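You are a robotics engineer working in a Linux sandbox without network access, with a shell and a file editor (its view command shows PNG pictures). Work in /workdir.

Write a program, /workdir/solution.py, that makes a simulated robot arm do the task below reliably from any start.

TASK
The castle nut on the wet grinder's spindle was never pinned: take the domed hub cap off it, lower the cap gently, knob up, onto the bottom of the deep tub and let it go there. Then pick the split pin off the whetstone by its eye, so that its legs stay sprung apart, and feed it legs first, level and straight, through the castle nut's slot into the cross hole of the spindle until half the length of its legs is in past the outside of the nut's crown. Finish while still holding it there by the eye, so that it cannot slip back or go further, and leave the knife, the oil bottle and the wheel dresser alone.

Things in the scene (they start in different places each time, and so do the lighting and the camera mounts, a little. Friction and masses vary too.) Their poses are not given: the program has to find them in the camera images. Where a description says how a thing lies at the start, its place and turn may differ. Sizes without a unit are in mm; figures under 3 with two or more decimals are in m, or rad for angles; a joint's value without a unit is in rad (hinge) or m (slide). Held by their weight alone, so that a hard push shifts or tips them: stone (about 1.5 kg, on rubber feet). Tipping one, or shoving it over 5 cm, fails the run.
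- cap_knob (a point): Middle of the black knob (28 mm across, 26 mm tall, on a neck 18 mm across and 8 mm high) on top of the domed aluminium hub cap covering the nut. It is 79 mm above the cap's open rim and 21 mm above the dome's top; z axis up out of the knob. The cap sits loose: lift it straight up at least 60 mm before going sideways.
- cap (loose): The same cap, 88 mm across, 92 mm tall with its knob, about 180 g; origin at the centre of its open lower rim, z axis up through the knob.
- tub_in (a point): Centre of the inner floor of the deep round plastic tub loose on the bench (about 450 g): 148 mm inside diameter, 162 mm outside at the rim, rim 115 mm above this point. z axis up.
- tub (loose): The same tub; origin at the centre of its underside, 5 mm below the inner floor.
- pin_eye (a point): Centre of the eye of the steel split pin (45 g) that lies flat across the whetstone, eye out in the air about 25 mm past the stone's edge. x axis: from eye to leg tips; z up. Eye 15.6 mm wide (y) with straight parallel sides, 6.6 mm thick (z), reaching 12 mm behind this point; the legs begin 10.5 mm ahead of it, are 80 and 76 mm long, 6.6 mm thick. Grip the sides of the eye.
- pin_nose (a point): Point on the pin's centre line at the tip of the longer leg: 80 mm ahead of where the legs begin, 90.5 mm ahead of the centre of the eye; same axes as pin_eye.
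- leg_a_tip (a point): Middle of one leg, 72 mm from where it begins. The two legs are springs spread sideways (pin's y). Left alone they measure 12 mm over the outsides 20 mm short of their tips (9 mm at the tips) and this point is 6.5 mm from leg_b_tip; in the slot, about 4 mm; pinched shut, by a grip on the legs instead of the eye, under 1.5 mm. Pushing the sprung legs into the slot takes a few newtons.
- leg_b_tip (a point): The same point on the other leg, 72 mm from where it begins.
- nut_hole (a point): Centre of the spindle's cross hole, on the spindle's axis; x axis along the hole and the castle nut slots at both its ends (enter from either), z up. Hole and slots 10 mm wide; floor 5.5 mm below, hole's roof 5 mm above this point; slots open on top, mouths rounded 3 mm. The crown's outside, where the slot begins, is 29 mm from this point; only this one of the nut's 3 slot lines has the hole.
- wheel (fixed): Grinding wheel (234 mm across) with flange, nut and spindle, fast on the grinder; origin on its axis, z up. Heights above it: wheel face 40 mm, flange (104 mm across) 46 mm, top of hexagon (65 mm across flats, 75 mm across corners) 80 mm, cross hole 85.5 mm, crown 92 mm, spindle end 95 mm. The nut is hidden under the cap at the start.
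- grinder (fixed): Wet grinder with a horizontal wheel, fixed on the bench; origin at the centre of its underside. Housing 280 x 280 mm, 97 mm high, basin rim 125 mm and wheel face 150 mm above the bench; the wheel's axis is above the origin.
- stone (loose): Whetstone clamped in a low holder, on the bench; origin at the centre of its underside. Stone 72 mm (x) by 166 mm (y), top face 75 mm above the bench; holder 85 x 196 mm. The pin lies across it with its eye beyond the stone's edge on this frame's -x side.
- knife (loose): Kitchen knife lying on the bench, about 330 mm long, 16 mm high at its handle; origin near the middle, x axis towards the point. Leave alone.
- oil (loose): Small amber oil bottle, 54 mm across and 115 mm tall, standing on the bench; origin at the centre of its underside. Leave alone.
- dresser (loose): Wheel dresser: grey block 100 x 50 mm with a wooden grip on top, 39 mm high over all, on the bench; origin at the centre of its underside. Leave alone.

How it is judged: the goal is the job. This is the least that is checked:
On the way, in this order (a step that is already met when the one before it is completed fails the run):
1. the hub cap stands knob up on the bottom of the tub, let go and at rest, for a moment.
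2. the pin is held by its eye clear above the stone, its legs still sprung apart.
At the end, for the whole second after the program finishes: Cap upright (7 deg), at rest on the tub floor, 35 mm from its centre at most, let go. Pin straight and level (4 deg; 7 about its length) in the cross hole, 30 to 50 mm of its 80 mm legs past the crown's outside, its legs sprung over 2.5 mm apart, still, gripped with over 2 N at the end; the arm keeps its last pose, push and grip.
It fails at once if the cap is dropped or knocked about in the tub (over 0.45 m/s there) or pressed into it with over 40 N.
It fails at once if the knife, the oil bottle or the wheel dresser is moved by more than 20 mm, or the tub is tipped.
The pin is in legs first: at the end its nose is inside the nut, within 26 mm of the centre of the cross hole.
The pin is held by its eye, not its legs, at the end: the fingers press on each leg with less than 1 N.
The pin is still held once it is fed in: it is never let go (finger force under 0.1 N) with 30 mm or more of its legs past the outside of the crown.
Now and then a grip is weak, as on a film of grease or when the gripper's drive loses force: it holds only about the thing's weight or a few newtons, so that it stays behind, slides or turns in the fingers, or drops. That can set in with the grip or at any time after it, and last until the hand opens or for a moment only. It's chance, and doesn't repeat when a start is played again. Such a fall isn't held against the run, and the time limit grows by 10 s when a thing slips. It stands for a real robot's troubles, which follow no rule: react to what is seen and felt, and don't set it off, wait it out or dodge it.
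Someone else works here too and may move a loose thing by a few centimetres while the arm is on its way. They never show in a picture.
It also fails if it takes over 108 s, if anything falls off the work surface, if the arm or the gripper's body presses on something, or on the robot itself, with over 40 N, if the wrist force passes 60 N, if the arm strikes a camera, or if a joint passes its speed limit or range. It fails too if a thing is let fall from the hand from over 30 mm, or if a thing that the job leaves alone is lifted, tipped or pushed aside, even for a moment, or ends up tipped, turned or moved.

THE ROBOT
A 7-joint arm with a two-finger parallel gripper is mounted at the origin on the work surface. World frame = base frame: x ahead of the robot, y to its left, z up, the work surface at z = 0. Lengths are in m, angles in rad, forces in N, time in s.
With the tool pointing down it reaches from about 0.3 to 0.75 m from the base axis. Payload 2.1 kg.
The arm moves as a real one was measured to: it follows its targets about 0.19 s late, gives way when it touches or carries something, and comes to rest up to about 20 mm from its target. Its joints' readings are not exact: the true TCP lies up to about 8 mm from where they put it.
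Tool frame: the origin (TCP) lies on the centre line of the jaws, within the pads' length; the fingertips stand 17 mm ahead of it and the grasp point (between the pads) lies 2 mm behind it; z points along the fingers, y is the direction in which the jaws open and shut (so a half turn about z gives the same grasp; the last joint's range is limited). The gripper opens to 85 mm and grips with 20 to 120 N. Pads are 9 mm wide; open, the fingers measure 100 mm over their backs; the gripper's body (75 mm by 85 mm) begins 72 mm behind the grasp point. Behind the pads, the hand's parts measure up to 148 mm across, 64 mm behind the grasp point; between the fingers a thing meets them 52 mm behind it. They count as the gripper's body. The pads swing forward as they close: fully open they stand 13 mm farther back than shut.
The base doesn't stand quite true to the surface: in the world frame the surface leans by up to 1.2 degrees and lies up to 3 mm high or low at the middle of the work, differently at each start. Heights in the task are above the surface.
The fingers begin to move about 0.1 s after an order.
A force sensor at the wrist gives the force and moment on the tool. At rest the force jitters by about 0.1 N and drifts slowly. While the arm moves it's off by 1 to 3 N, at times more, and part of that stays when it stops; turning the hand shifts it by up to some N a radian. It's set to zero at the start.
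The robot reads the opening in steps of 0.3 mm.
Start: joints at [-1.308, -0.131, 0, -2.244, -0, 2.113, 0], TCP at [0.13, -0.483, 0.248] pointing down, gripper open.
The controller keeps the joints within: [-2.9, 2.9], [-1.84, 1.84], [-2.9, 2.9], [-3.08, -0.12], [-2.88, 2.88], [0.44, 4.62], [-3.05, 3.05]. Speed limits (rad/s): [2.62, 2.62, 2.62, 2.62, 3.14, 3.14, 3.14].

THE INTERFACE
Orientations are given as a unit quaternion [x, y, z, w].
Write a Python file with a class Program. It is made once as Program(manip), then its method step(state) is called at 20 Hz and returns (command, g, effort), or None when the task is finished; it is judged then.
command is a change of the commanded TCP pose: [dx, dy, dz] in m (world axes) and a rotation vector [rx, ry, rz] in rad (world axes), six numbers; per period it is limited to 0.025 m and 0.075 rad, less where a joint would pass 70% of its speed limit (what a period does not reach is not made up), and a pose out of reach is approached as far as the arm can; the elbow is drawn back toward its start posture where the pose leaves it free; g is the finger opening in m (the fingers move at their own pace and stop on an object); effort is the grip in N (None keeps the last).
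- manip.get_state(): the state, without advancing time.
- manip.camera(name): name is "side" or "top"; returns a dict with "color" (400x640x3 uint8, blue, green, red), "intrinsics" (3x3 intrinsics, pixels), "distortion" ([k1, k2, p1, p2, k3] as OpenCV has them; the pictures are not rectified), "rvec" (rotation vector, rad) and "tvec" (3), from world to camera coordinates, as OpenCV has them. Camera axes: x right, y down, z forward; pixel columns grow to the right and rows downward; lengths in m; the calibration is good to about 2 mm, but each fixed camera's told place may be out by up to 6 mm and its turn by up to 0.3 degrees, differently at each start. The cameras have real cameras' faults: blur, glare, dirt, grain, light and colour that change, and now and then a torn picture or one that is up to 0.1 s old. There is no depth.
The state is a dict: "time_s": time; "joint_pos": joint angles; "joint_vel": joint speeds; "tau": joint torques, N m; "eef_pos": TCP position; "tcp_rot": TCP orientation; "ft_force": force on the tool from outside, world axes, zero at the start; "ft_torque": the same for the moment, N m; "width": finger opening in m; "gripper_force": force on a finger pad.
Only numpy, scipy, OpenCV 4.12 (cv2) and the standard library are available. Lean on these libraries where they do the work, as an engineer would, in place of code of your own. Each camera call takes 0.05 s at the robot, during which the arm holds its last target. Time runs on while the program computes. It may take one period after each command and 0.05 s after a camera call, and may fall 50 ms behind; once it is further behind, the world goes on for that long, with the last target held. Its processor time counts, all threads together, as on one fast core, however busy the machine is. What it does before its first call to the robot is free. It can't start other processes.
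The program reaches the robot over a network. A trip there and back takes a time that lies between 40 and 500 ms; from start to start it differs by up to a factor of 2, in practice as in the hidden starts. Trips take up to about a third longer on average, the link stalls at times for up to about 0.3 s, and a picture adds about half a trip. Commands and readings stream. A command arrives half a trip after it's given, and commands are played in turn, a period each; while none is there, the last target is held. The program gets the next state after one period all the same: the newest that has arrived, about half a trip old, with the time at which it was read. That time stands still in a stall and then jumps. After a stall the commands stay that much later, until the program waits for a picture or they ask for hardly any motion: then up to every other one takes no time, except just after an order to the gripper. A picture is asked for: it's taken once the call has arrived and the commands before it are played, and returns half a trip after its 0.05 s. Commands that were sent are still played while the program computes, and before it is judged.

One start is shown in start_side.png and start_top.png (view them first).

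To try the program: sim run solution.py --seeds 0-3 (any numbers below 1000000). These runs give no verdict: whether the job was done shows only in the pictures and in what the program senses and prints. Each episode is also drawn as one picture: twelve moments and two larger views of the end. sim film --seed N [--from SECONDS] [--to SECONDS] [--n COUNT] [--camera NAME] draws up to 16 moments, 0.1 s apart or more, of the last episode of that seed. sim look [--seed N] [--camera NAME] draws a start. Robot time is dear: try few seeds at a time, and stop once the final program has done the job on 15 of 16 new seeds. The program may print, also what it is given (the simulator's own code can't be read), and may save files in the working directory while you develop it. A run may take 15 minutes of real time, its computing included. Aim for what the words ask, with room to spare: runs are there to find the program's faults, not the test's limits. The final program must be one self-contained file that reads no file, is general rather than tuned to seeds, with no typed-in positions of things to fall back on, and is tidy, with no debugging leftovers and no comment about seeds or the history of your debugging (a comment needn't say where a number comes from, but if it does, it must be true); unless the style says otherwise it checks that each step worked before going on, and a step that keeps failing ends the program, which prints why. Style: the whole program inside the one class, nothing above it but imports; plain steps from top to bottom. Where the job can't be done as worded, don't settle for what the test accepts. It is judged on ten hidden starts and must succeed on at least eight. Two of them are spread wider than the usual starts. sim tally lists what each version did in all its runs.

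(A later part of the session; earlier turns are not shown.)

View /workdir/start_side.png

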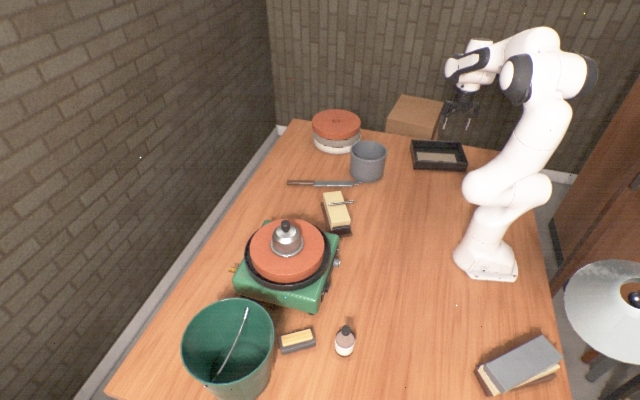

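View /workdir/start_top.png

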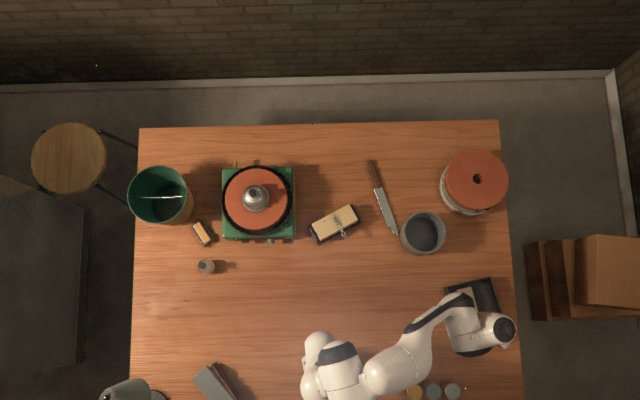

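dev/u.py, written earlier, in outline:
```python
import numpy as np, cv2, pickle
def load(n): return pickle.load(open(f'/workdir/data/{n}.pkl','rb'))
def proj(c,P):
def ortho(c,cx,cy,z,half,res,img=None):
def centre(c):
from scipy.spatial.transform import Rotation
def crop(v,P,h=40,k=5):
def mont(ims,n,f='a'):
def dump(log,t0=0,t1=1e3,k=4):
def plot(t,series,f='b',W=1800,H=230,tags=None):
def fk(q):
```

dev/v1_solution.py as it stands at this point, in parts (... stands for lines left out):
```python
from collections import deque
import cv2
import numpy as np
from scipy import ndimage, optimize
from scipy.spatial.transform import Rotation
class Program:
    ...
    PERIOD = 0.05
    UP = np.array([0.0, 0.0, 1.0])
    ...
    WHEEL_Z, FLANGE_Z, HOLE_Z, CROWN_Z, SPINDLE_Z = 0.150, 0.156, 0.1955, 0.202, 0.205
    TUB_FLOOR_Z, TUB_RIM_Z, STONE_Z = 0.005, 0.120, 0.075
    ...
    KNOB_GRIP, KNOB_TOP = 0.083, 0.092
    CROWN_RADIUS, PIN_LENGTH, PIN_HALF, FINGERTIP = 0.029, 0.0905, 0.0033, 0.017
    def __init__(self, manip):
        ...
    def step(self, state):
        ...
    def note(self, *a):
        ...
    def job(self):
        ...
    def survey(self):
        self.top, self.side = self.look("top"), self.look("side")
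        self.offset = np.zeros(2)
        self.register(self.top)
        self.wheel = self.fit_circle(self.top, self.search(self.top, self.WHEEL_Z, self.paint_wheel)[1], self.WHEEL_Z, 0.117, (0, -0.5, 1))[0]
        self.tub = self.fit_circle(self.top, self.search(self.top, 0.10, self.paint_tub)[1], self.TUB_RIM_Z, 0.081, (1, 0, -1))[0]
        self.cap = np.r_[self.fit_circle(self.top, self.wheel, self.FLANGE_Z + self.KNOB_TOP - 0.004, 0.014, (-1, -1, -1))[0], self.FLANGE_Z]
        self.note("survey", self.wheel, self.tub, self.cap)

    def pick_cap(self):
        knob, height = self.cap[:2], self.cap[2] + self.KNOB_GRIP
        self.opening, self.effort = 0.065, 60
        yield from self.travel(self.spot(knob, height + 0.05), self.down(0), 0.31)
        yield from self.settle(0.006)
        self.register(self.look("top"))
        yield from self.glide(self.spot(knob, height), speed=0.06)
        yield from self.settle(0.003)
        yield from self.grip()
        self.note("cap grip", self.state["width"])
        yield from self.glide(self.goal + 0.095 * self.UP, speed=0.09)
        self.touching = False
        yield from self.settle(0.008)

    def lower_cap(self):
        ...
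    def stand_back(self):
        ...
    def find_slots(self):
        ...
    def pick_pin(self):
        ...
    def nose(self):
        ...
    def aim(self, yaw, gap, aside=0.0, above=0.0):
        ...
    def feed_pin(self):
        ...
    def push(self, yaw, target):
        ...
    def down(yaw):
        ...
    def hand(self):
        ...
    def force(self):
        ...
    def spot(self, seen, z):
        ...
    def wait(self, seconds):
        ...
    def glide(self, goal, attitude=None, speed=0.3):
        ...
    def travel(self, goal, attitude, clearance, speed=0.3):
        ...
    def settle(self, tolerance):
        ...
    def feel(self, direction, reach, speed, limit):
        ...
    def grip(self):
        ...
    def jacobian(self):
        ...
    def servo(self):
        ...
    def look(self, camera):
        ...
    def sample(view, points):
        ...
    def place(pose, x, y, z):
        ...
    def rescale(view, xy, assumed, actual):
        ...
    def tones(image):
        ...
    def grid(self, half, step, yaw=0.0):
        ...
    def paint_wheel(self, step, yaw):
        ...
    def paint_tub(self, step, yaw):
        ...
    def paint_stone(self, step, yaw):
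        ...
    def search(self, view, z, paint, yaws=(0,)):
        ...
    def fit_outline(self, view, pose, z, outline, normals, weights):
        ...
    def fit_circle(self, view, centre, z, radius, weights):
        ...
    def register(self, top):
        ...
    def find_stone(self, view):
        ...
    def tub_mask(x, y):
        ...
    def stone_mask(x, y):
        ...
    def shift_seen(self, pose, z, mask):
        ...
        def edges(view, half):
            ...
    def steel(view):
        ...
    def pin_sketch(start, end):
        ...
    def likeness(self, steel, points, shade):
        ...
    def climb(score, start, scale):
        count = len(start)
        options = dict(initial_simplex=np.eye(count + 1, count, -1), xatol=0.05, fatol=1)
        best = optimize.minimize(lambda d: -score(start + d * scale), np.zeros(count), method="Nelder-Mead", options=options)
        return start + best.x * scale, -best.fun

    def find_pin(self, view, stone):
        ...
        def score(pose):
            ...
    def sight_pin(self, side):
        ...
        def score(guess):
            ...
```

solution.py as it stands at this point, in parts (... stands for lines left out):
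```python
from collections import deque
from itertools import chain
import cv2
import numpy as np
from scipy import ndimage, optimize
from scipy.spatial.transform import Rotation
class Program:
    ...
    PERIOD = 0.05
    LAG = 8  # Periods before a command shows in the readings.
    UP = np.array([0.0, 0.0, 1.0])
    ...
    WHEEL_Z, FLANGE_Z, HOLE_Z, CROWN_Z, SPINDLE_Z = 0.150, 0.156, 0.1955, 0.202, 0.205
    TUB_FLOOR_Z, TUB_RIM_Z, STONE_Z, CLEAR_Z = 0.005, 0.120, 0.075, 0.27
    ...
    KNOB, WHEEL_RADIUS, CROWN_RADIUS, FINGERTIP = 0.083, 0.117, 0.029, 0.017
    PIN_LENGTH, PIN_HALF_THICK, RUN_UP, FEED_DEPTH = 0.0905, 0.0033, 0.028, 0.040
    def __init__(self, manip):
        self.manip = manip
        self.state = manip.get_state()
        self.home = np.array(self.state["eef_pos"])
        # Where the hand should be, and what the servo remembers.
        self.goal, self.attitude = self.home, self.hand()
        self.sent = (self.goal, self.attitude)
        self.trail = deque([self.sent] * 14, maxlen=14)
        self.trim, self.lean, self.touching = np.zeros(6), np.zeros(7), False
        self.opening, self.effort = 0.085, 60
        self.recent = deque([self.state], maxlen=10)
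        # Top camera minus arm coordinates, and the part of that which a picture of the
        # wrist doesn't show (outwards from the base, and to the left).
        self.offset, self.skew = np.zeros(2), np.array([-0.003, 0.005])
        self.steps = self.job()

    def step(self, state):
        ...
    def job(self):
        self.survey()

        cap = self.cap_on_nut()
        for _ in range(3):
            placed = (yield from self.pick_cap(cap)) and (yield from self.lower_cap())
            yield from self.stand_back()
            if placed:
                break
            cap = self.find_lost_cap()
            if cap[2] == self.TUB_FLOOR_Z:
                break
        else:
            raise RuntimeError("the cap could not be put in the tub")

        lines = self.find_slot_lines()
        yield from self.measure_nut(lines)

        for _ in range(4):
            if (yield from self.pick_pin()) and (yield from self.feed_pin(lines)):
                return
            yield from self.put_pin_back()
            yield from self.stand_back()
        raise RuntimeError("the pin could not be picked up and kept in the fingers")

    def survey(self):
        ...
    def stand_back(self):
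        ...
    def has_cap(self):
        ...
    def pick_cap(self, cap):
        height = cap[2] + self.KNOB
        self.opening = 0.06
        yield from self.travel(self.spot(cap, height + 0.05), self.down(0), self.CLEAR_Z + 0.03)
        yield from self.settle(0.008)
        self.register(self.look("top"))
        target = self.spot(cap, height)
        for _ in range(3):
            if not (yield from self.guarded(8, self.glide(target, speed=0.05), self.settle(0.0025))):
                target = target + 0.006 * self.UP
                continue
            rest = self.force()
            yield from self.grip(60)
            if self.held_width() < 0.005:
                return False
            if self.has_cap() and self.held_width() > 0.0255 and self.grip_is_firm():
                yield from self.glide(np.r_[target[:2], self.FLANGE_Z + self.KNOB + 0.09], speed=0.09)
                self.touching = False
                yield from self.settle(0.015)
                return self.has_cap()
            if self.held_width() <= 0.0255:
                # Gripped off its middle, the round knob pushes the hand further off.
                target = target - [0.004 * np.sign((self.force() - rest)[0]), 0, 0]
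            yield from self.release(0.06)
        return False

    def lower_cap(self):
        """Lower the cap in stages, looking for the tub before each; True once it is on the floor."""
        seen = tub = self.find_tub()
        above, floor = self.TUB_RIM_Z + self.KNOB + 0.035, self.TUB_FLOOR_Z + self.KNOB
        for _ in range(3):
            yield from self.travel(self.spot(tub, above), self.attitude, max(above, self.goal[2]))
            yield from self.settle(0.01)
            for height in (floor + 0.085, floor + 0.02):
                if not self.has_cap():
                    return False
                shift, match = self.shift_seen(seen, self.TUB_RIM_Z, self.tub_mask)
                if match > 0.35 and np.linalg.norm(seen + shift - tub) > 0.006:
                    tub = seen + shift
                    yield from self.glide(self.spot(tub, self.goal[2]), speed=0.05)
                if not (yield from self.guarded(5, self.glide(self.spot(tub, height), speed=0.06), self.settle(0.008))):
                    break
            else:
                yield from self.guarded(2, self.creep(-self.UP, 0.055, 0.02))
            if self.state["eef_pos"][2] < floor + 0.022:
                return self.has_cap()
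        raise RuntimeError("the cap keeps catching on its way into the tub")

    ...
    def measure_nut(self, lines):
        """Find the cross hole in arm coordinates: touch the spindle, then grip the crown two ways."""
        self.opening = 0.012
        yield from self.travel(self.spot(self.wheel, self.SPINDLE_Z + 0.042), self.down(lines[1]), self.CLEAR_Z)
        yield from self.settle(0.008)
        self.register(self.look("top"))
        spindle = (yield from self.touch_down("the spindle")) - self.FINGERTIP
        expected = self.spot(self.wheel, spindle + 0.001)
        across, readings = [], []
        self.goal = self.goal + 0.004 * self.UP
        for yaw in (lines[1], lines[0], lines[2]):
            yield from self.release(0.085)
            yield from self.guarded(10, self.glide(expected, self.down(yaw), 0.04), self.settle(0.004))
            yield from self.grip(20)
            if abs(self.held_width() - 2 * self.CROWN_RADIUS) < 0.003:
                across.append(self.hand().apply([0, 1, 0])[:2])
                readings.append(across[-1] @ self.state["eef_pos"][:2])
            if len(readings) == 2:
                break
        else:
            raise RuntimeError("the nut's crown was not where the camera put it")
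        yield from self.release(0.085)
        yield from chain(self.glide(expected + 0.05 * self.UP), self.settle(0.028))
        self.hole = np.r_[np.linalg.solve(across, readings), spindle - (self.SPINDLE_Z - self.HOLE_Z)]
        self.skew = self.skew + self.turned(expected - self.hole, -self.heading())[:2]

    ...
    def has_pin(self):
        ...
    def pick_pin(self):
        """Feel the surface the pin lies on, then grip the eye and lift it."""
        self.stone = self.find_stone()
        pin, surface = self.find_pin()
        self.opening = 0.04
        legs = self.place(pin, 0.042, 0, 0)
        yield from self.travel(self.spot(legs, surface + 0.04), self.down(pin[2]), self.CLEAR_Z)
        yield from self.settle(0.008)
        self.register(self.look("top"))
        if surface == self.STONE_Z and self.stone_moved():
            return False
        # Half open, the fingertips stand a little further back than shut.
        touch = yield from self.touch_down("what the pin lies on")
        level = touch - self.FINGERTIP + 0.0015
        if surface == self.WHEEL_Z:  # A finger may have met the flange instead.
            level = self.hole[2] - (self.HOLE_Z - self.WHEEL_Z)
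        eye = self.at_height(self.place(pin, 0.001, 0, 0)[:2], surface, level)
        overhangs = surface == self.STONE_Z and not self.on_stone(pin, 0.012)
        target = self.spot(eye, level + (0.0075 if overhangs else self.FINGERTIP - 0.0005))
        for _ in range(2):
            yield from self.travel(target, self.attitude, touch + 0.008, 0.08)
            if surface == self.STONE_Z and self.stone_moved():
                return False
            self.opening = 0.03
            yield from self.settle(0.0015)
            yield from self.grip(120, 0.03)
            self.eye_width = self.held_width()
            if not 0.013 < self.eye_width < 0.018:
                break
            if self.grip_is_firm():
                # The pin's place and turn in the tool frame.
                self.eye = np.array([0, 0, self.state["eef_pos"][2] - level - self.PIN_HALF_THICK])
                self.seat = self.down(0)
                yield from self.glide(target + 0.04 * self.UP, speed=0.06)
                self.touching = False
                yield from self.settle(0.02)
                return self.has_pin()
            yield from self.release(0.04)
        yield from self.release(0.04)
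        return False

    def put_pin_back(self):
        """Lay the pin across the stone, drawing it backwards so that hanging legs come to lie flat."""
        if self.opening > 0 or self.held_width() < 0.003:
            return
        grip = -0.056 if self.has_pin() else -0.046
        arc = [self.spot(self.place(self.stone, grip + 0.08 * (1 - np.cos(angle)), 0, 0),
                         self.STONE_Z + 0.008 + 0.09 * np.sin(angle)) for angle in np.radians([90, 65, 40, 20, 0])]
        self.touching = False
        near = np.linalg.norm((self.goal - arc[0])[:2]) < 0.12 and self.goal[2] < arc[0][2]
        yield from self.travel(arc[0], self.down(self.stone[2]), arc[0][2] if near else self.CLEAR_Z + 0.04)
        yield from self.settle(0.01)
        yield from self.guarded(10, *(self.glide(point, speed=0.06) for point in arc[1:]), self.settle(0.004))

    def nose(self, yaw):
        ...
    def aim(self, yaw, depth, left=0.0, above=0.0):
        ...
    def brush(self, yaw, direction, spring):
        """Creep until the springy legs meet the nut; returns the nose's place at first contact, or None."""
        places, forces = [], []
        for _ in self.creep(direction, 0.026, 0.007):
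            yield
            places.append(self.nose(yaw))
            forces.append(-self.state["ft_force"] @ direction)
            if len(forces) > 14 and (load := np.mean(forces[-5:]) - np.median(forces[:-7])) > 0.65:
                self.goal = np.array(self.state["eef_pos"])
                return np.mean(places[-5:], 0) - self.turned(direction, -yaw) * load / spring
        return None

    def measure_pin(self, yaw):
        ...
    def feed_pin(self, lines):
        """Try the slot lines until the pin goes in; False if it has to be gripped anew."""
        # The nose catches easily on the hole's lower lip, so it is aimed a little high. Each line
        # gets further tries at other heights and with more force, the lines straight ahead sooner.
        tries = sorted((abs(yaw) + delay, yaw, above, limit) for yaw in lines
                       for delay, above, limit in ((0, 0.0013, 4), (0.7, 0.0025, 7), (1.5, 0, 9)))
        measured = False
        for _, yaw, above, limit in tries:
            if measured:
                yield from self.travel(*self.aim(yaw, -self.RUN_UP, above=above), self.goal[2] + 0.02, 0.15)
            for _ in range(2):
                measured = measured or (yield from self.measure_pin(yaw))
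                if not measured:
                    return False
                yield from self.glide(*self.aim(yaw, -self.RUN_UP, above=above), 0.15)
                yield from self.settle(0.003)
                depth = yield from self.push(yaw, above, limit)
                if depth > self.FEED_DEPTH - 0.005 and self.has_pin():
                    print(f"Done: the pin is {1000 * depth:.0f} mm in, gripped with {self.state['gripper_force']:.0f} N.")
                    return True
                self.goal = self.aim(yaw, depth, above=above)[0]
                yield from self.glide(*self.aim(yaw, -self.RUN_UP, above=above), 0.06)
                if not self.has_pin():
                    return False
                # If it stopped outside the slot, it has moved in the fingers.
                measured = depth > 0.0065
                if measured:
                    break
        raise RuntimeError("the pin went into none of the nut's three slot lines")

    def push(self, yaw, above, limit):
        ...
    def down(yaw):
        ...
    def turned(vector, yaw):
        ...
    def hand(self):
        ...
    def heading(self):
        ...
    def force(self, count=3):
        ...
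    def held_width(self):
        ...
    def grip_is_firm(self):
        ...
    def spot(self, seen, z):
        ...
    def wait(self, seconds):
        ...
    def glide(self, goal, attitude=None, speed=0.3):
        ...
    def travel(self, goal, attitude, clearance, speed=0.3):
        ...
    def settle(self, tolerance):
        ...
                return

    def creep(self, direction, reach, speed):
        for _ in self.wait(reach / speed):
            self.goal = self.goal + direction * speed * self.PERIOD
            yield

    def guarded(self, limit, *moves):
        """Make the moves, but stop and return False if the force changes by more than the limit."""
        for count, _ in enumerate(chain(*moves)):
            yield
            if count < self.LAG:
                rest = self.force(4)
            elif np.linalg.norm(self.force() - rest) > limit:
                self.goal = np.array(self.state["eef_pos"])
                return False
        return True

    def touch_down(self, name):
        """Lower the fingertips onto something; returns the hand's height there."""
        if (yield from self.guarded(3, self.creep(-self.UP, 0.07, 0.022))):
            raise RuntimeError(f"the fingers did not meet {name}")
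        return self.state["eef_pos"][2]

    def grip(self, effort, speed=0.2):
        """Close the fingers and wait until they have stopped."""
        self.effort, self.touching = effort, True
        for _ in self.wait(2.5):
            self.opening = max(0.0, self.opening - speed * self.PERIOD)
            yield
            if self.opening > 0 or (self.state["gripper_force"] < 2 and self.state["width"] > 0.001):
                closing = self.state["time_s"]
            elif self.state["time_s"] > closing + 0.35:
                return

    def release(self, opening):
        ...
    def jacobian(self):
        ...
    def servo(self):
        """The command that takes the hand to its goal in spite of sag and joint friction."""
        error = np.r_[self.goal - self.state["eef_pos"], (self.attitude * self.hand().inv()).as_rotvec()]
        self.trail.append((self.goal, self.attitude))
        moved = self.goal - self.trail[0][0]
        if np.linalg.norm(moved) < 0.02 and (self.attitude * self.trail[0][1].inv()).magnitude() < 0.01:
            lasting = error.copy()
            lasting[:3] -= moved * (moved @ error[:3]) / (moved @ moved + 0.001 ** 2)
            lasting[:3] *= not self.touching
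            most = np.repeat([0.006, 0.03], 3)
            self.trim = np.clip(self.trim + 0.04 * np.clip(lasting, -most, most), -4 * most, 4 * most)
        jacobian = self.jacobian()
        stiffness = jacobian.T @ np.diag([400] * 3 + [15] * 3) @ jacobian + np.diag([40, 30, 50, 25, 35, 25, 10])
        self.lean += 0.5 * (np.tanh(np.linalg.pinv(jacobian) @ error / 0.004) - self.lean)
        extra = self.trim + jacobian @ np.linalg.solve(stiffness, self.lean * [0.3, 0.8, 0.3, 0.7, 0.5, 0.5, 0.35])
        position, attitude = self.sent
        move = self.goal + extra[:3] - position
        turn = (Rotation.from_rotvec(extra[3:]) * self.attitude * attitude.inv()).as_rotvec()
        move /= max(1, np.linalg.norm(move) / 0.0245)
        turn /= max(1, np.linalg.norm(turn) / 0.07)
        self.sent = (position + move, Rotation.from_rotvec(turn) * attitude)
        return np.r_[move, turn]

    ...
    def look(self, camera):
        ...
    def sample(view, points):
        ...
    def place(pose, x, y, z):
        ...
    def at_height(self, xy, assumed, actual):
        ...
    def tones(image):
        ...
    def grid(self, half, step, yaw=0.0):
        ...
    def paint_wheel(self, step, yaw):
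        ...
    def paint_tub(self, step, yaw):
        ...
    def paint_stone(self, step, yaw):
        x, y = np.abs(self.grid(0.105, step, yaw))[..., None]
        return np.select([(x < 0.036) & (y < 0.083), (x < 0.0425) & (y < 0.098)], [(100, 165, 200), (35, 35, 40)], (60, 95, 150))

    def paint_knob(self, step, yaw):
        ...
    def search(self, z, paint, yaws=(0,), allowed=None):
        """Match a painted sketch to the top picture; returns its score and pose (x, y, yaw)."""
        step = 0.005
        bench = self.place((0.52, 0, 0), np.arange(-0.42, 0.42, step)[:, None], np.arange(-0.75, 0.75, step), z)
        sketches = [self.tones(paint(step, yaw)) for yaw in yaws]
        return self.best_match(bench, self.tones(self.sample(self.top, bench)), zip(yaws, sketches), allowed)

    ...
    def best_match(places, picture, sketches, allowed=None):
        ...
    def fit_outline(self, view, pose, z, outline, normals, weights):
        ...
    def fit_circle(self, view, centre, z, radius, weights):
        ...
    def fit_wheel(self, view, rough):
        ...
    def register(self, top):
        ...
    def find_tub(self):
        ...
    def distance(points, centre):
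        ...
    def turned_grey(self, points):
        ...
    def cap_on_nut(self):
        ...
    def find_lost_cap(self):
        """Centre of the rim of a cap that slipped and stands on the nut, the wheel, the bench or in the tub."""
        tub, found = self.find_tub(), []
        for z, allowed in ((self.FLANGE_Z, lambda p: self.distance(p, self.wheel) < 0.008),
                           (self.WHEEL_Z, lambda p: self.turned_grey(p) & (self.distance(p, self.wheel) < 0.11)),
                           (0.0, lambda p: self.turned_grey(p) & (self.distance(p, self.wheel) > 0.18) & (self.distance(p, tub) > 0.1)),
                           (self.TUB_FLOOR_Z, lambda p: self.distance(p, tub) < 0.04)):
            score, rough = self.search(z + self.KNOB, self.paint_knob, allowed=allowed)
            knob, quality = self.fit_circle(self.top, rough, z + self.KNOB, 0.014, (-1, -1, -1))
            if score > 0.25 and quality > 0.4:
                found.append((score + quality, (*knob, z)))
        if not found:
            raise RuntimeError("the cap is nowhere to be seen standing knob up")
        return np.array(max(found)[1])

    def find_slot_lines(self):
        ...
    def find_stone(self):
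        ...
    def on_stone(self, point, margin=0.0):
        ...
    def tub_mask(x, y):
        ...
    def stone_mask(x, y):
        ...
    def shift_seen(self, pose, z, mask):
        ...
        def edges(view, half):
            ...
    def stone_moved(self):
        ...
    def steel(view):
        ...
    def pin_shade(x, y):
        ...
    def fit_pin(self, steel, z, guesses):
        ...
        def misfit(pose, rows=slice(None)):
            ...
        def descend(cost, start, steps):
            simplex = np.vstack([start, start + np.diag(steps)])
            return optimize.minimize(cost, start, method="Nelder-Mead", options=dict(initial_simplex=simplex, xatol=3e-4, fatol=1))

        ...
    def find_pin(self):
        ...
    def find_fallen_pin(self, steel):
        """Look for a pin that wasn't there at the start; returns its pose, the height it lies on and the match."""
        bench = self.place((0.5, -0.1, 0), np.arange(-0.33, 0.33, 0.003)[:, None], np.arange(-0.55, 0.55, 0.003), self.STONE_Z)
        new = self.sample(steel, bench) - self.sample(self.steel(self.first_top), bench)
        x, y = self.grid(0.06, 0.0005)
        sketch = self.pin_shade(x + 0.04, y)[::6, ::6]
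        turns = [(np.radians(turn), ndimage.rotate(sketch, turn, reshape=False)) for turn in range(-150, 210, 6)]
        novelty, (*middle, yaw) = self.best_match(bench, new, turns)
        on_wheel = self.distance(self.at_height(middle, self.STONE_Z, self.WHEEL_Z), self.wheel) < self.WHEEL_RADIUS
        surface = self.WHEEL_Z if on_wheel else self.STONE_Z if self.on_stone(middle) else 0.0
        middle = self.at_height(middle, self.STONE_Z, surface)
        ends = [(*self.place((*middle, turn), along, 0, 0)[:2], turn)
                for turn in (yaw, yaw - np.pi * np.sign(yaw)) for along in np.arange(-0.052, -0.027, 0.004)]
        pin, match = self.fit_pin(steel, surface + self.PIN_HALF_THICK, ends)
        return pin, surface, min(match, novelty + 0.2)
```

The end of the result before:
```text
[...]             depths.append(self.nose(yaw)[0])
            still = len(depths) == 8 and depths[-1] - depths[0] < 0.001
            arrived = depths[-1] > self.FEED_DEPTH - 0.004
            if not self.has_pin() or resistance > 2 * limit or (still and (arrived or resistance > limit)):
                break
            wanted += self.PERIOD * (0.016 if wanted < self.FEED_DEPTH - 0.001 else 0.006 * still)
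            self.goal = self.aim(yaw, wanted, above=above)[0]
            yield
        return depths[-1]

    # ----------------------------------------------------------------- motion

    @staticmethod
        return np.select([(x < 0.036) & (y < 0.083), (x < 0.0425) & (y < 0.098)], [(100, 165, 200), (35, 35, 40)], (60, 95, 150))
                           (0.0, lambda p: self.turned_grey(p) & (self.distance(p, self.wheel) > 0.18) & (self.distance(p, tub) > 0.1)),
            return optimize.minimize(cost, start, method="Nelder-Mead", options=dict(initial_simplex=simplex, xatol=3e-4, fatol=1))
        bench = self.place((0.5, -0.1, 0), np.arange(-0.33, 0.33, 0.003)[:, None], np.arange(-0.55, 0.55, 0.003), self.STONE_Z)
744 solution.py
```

```bash
cd /workdir; python3 - <<'E'
s=open('dev/src.py').read()
def rep(a,b):
    global s
    assert s.count(a)==1,a
    s=s.replace(a,b)
def span(a,b,t):
    global s
    i=s.index(a); j=s.index(b,i); s=s[:i]+t+s[j:]
span('            else:\n                yield from self.guarded(2, self.creep','        raise RuntimeError("the cap keeps','''            if self.state["eef_pos"][2] < floor + 0.035:
                if (yield from self.touch_down("the tub's floor")) < floor + 0.022:
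                    return self.has_cap()
''')
rep('def guarded(self, limit, *moves):','def guarded(self, limit, *moves, axes=1):')
rep('np.linalg.norm(self.force() - rest) > limit','np.linalg.norm((self.force() - rest) * axes) > limit')
rep('''self.creep(-self.UP, 0.07, 0.022))):
            raise RuntimeError(f"the fingers did not meet {name}")''','''self.creep(-self.UP, 0.07, 0.022), axes=self.UP)):
            raise RuntimeError(f"{name} was not felt where it should be")''')
rep('"""Lower the fingertips onto something; returns','"""Go down slowly until something bears the hand; returns')
rep('''        for _ in range(2):
            yield from self.travel(target''','''        for _ in range(3):
            yield from self.travel(target''')
rep('''                yield from self.settle(0.02)
                return self.has_pin()
''','''                yield from self.settle(0.02)
                if not self.has_pin() or self.grip_is_firm():
                    return self.has_pin()
                # The grip has gone weak: set the pin down and take it again.
                yield from self.guarded(5, self.glide(target, speed=0.04), self.settle(0.003))
''')
rep('''            yield from self.settle(0.01)
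            if not self.has_pin():''','''            yield from self.settle(0.01)
            if not (self.has_pin() and self.grip_is_firm()):''')
rep('''        # Half open, the fingertips stand a little further back than shut.
        touch = yield from self.touch_down("what the pin lies on")
''','''        touch = yield from self.touch_down("what the pin lies on")
        # Half open, the fingertips stand a little further back than shut.
''')
rep("self.effort, self.touching = effort, True","self.effort, self.touching, closing = effort, True, self.state[\"time_s\"]")
rep('''        yield from chain(self.glide(expected + 0.05 * self.UP), self.settle(0.028))
''','''        yield from self.glide(expected + 0.05 * self.UP)
        yield from self.settle(0.028)
''')
rep('''        return np.select([(x < 0.036) & (y < 0.083), (x < 0.0425) & (y < 0.098)], [''','''        stone, holder = (x < 0.036) & (y < 0.083), (x < 0.0425) & (y < 0.098)
        return np.select([stone, holder], [''')
rep('''> 0.18) & (self.distance(p, tub) > 0.1)),''','''> 0.18)
                            & (self.distance(p, tub) > 0.1)),''')
rep('''            simplex = np.vstack([start, start + np.diag(steps)])
''','''            options = dict(initial_simplex=np.vstack([start, start + np.diag(steps)]), xatol=3e-4, fatol=1)
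''')
rep("options=dict(initial_simplex=simplex, xatol=3e-4, fatol=1)","options=options")
rep('''        bench = self.place((0.5, -0.1, 0), np.arange(-0.33, 0.33, 0.003)[:, None], np.arange(-0.55, 0.55, 0.003), self.STONE_Z)
''','''        xs, ys = np.arange(0.17, 0.83, 0.003), np.arange(-0.65, 0.45, 0.003)
        bench = self.place((0, 0, 0), xs[:, None], ys, self.STONE_Z)
''')
rep("self.place((0.52, 0, 0), np.arange(-0.42, 0.42, step)","self.place((0, 0, 0), np.arange(0.1, 0.94, step)")
rep('''"""Creep until the springy legs meet the nut; returns''','''"""Creep until the legs (spring, N/m) meet the nut; returns''')
rep('''        self.trail.append((self.goal, self.attitude))
''','''        # While the goal is slow, integrate the part of the error that isn't mere lag.
        self.trail.append((self.goal, self.attitude))
''')
rep('''        jacobian = self.jacobian()
''','''        # Lead each joint the way it has to go by most of its friction torque.
        jacobian = self.jacobian()
''')
rep('''        self.recent = deque([self.state], maxlen=10)
''','''        self.recent = deque([self.state], maxlen=10)
        # Filled in as the job goes on: overview pictures, things found, and how the pin is held.
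        self.top = self.side = self.first_top = None
        self.wheel = self.stone = self.hole = None
        self.eye = self.seat = self.eye_width = None
''')
open('dev/src.py','w').write(s)
E
grep -v 'self.note(' dev/src.py > solution.py; sim run solution.py --seeds 100-107 | tee dev/final1.txt | grep -v printed
```

```text
seed 100: ran (74.97 s, 0.19 s of it while the program computed)
  peaks (forces smoothed over 0.04 s; joint_speed as a share of its limit): {'wrist_N': 11.54, 'joint_speed': 0.38}
    Done: the pin is 40 mm in, gripped with 119 N.
seed 101: ran (81.67 s, 0.17 s of it while the program computed)
  peaks (forces smoothed over 0.04 s; joint_speed as a share of its limit): {'wrist_N': 12.34, 'joint_speed': 0.5}
    Done: the pin is 40 mm in, gripped with 119 N.
seed 102: ran (71.44 s, 0.18 s of it while the program computed)
  peaks (forces smoothed over 0.04 s; joint_speed as a share of its limit): {'wrist_N': 9.44, 'joint_speed': 0.37}; upsets: ['tub was moved 26 mm at 13.5 s']
    Done: the pin is 40 mm in, gripped with 119 N.
seed 103: ran (76.2 s, 0.17 s of it while the program computed)
  peaks (forces smoothed over 0.04 s; joint_speed as a share of its limit): {'wrist_N': 9.76, 'joint_speed': 0.39}; upsets: ['tub was moved 18 mm at 12.9 s']
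    Done: the pin is 41 mm in, gripped with 119 N.
seed 104: ran (68.93 s, 0.17 s of it while the program computed)
  peaks (forces smoothed over 0.04 s; joint_speed as a share of its limit): {'wrist_N': 11.0, 'joint_speed': 0.38}
    Done: the pin is 42 mm in, gripped with 118 N.
seed 105: ran (71.09 s, 0.19 s of it while the program computed)
  peaks (forces smoothed over 0.04 s; joint_speed as a share of its limit): {'wrist_N': 10.16, 'joint_speed': 0.52}; upsets: ['tub was moved 29 mm at 12.5 s']
    Done: the pin is 36 mm in, gripped with 119 N.
seed 106: ran (71.1 s, 0.19 s of it while the program computed)
  peaks (forces smoothed over 0.04 s; joint_speed as a share of its limit): {'wrist_N': 11.77, 'joint_speed': 0.45}
    Done: the pin is 41 mm in, gripped with 119 N.
seed 107: ran (69.53 s, 0.18 s of it while the program computed)
  peaks (forces smoothed over 0.04 s; joint_speed as a share of its limit): {'wrist_N': 9.43, 'joint_speed': 0.51}
    Done: the pin is 44 mm in, gripped with 118 N.
seed 100 drawn, picture: /workdir/pics/film_71_100.png
seed 101 drawn, picture: /workdir/pics/film_71_101.png
seed 102 drawn, picture: /workdir/pics/film_71_102.png
seed 103 drawn, picture: /workdir/pics/film_71_103.png
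seed 104 drawn, picture: /workdir/pics/film_71_104.png
seed 105 drawn, picture: /workdir/pics/film_71_105.png
seed 106 drawn, picture: /workdir/pics/film_71_106.png
seed 107 drawn, picture: /workdir/pics/film_71_107.png
8 run
```

```bash
cd /workdir; sim run solution.py --seeds 108-115 | tee dev/final2.txt | grep -Ev 'printed|drawn'; cat > dev/ends.py <<'E'
from u import *
import re
fs=re.findall(r'/workdir\S+png',open('dev/final1.txt').read()+open('dev/final2.txt').read()); A=[];B=[]
for f in fs:
    im=cv2.imread(f); a=cv2.resize(im[810:1010,150:470],None,fx=1.45,fy=1.45,interpolation=2); b=cv2.resize(im[860:1010,800:1000],None,fx=2.3,fy=2.3,interpolation=2)
    for x in (a,b): cv2.putText(x,f[-7:-4],(3,16),0,.6,(255,255,255),2)
    A.append(a);B.append(b)
mont(A,4,'a'); mont(B,4,'b')
E
python3 dev/ends.py
```

View /workdir/pics/a.png

View /workdir/pics/b.png

```text
seed 108: ran (70.37 s, 0.19 s of it while the program computed)
  peaks (forces smoothed over 0.04 s; joint_speed as a share of its limit): {'wrist_N': 10.95, 'joint_speed': 0.38}; upsets: ['tub was moved 27 mm at 11.2 s']
    Done: the pin is 40 mm in, gripped with 118 N.
seed 109: ran (75.08 s, 0.18 s of it while the program computed)
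  peaks (forces smoothed over 0.04 s; joint_speed as a share of its limit): {'wrist_N': 12.78, 'joint_speed': 0.37}
    Done: the pin is 42 mm in, gripped with 118 N.
seed 110: ran (74.56 s, 0.19 s of it while the program computed)
  peaks (forces smoothed over 0.04 s; joint_speed as a share of its limit): {'wrist_N': 14.24, 'joint_speed': 0.38}
    Done: the pin is 39 mm in, gripped with 118 N.
seed 111: ran (73.58 s, 0.18 s of it while the program computed)
  peaks (forces smoothed over 0.04 s; joint_speed as a share of its limit): {'wrist_N': 11.15, 'joint_speed': 0.37}
    Done: the pin is 37 mm in, gripped with 119 N.
seed 112: ran (70.29 s, 0.17 s of it while the program computed)
  peaks (forces smoothed over 0.04 s; joint_speed as a share of its limit): {'wrist_N': 13.22, 'joint_speed': 0.38}
    Done: the pin is 40 mm in, gripped with 119 N.
seed 113: ran (65.63 s, 0.17 s of it while the program computed)
  peaks (forces smoothed over 0.04 s; joint_speed as a share of its limit): {'wrist_N': 10.14, 'joint_speed': 0.38}
    Done: the pin is 37 mm in, gripped with 118 N.
seed 114: ran (69.18 s, 0.17 s of it while the program computed)
  peaks (forces smoothed over 0.04 s; joint_speed as a share of its limit): {'wrist_N': 10.89, 'joint_speed': 0.42}
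    Done: the pin is 43 mm in, gripped with 119 N.
seed 115: ran (74.04 s, 0.18 s of it while the program computed)
  peaks (forces smoothed over 0.04 s; joint_speed as a share of its limit): {'wrist_N': 11.01, 'joint_speed': 0.4}
    Done: the pin is 36 mm in, gripped with 119 N.
8 run
```

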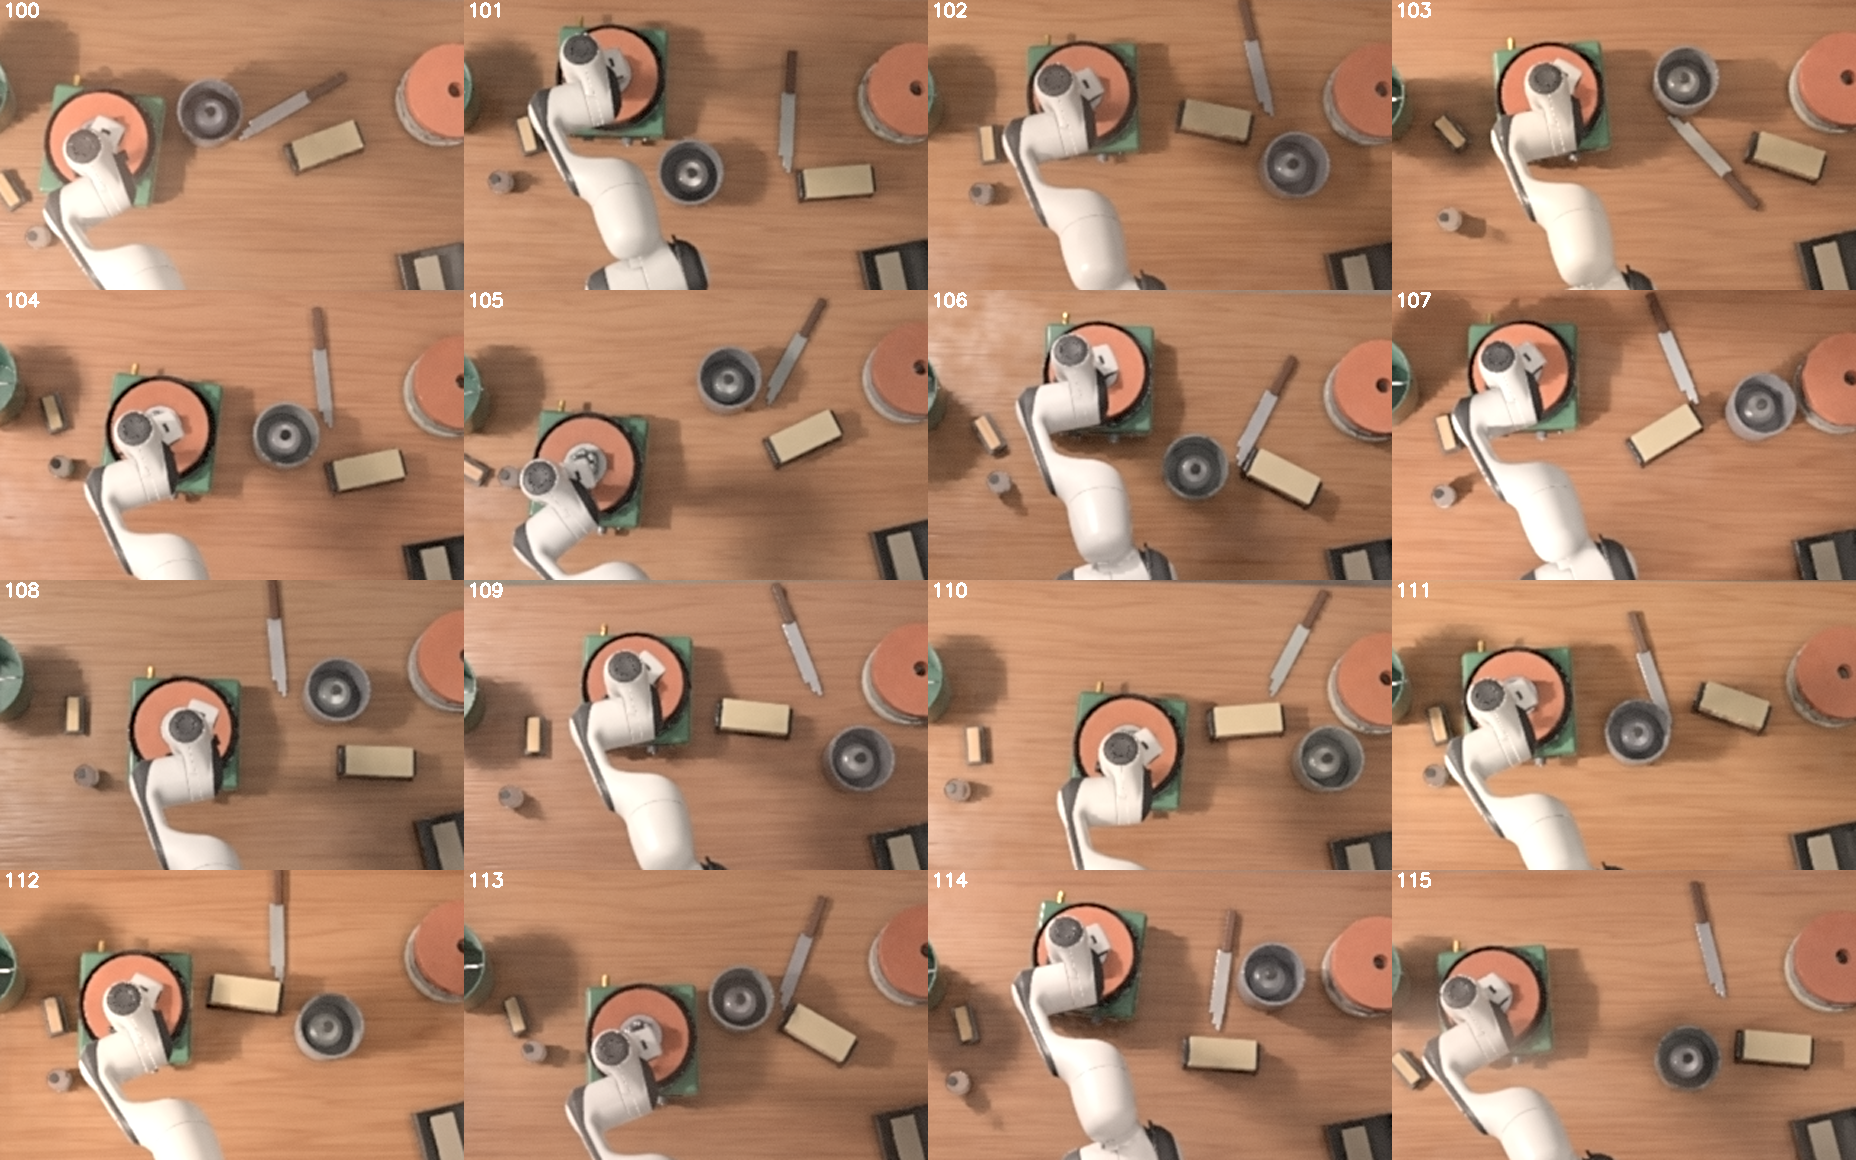

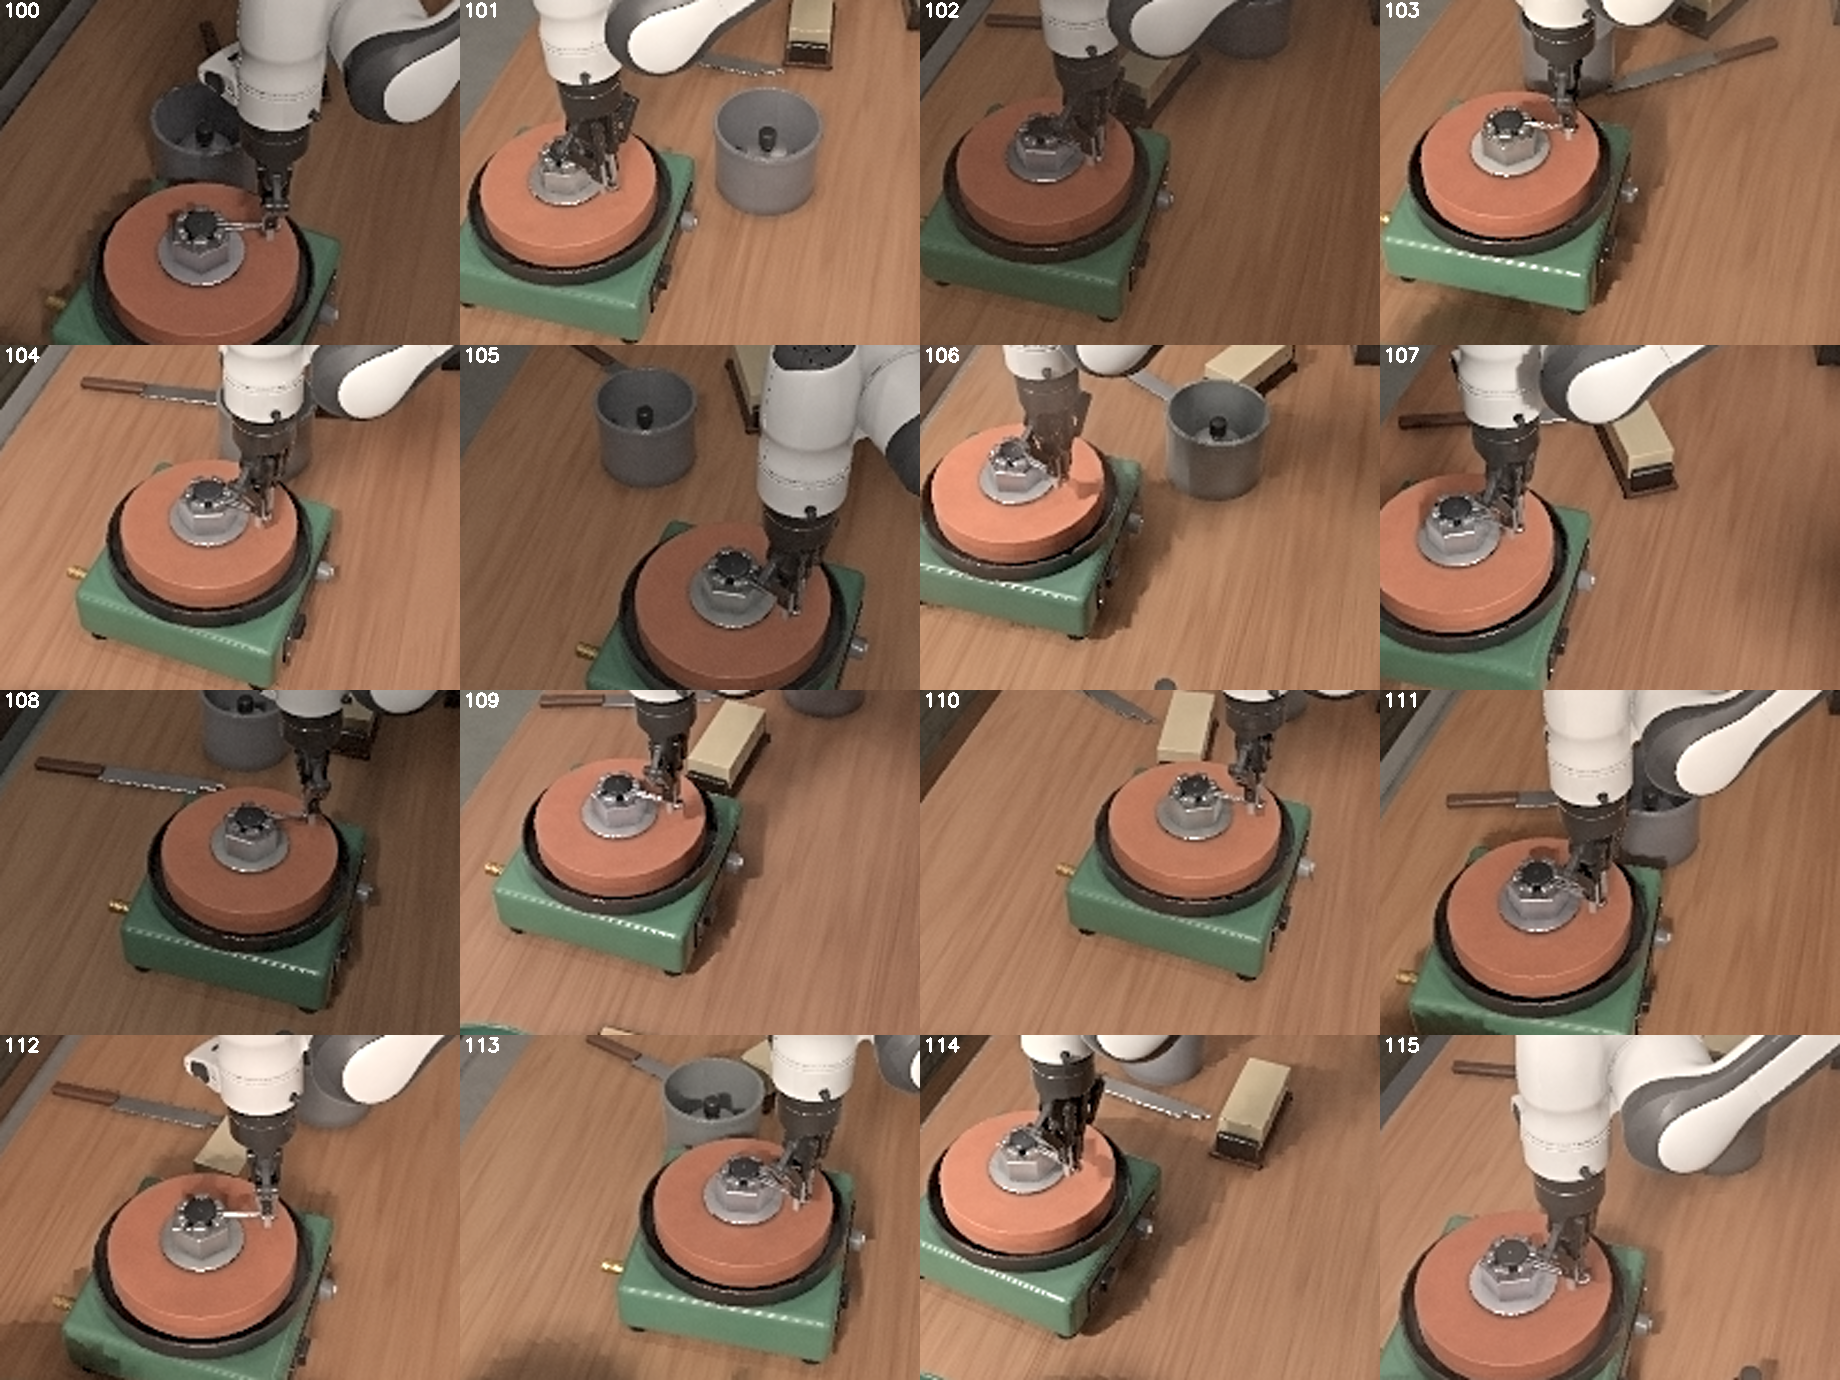

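```bash
cd /workdir; grep -nE 'note|seed|open\(|pickle|debug' solution.py; grep -nE '^[^ ]' solution.py; python3 - <<'E'
import re
s=open('solution.py').read(); print('unused:',[n for n in re.findall(r'def (\w+)',s) if len(re.findall(r'\b'+n+r'\b',s))<2])
E
sim tally | tail -25
```

```text
1:from collections import deque
2:from itertools import chain
4:import cv2
5:import numpy as np
6:from scipy import ndimage, optimize
7:from scipy.spatial.transform import Rotation
10:class Program:
unused: ['__init__']
versions 1-4: 12 runs
version 5, dev/logged.py: 6 runs, on seeds 0-5; peak wrist force 17 N, highest fall 0 mm, largest shift of a thing to be left alone 2 mm
version 6, dev/logged.py: 4 runs, on seeds 0-2,5; peak wrist force 13 N, highest fall 0 mm, largest shift of a thing to be left alone 2 mm
version 7, dev/logged.py: 4 runs, on seeds 0-2,4; peak wrist force 61 N, highest fall 0 mm, largest shift of a thing to be left alone 2 mm
version 8, dev/logged.py: 4 runs, on seeds 0-2,4; peak wrist force 12 N, highest fall 0 mm, largest shift of a thing to be left alone 2 mm
version 9, dev/logged.py: 2 runs, on seeds 0-1; peak wrist force 12 N, highest fall 0 mm, largest shift of a thing to be left alone 2 mm
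version 10, dev/logged.py: 6 runs, on seeds 2-7; peak wrist force 12 N, highest fall 0 mm, largest shift of a thing to be left alone 2 mm
version 11, dev/logged.py: 3 runs, on seeds 1,5-6; peak wrist force 13 N, highest fall 0 mm, largest shift of a thing to be left alone 2 mm
version 12, dev/logged.py: 8 runs, on seeds 8-15; peak wrist force 13 N, highest fall 0 mm, largest shift of a thing to be left alone 2 mm
version 13, dev/logged.py: 6 runs, on seeds 0-5; peak wrist force 14 N, highest fall 14 mm, largest shift of a thing to be left alone 2 mm
version 14, dev/logged.py: 5 runs, on seeds 0-4; peak wrist force 21 N, highest fall 13 mm, largest shift of a thing to be left alone 2 mm
version 15, dev/logged.py: 3 runs, on seeds 0,3-4; peak wrist force 17 N, highest fall 12 mm, largest shift of a thing to be left alone 2 mm
version 16, solution.py as it stands: 16 runs, on seeds 100-115; peak wrist force 14 N, highest fall 0 mm, largest shift of a thing to be left alone 2 mm
```

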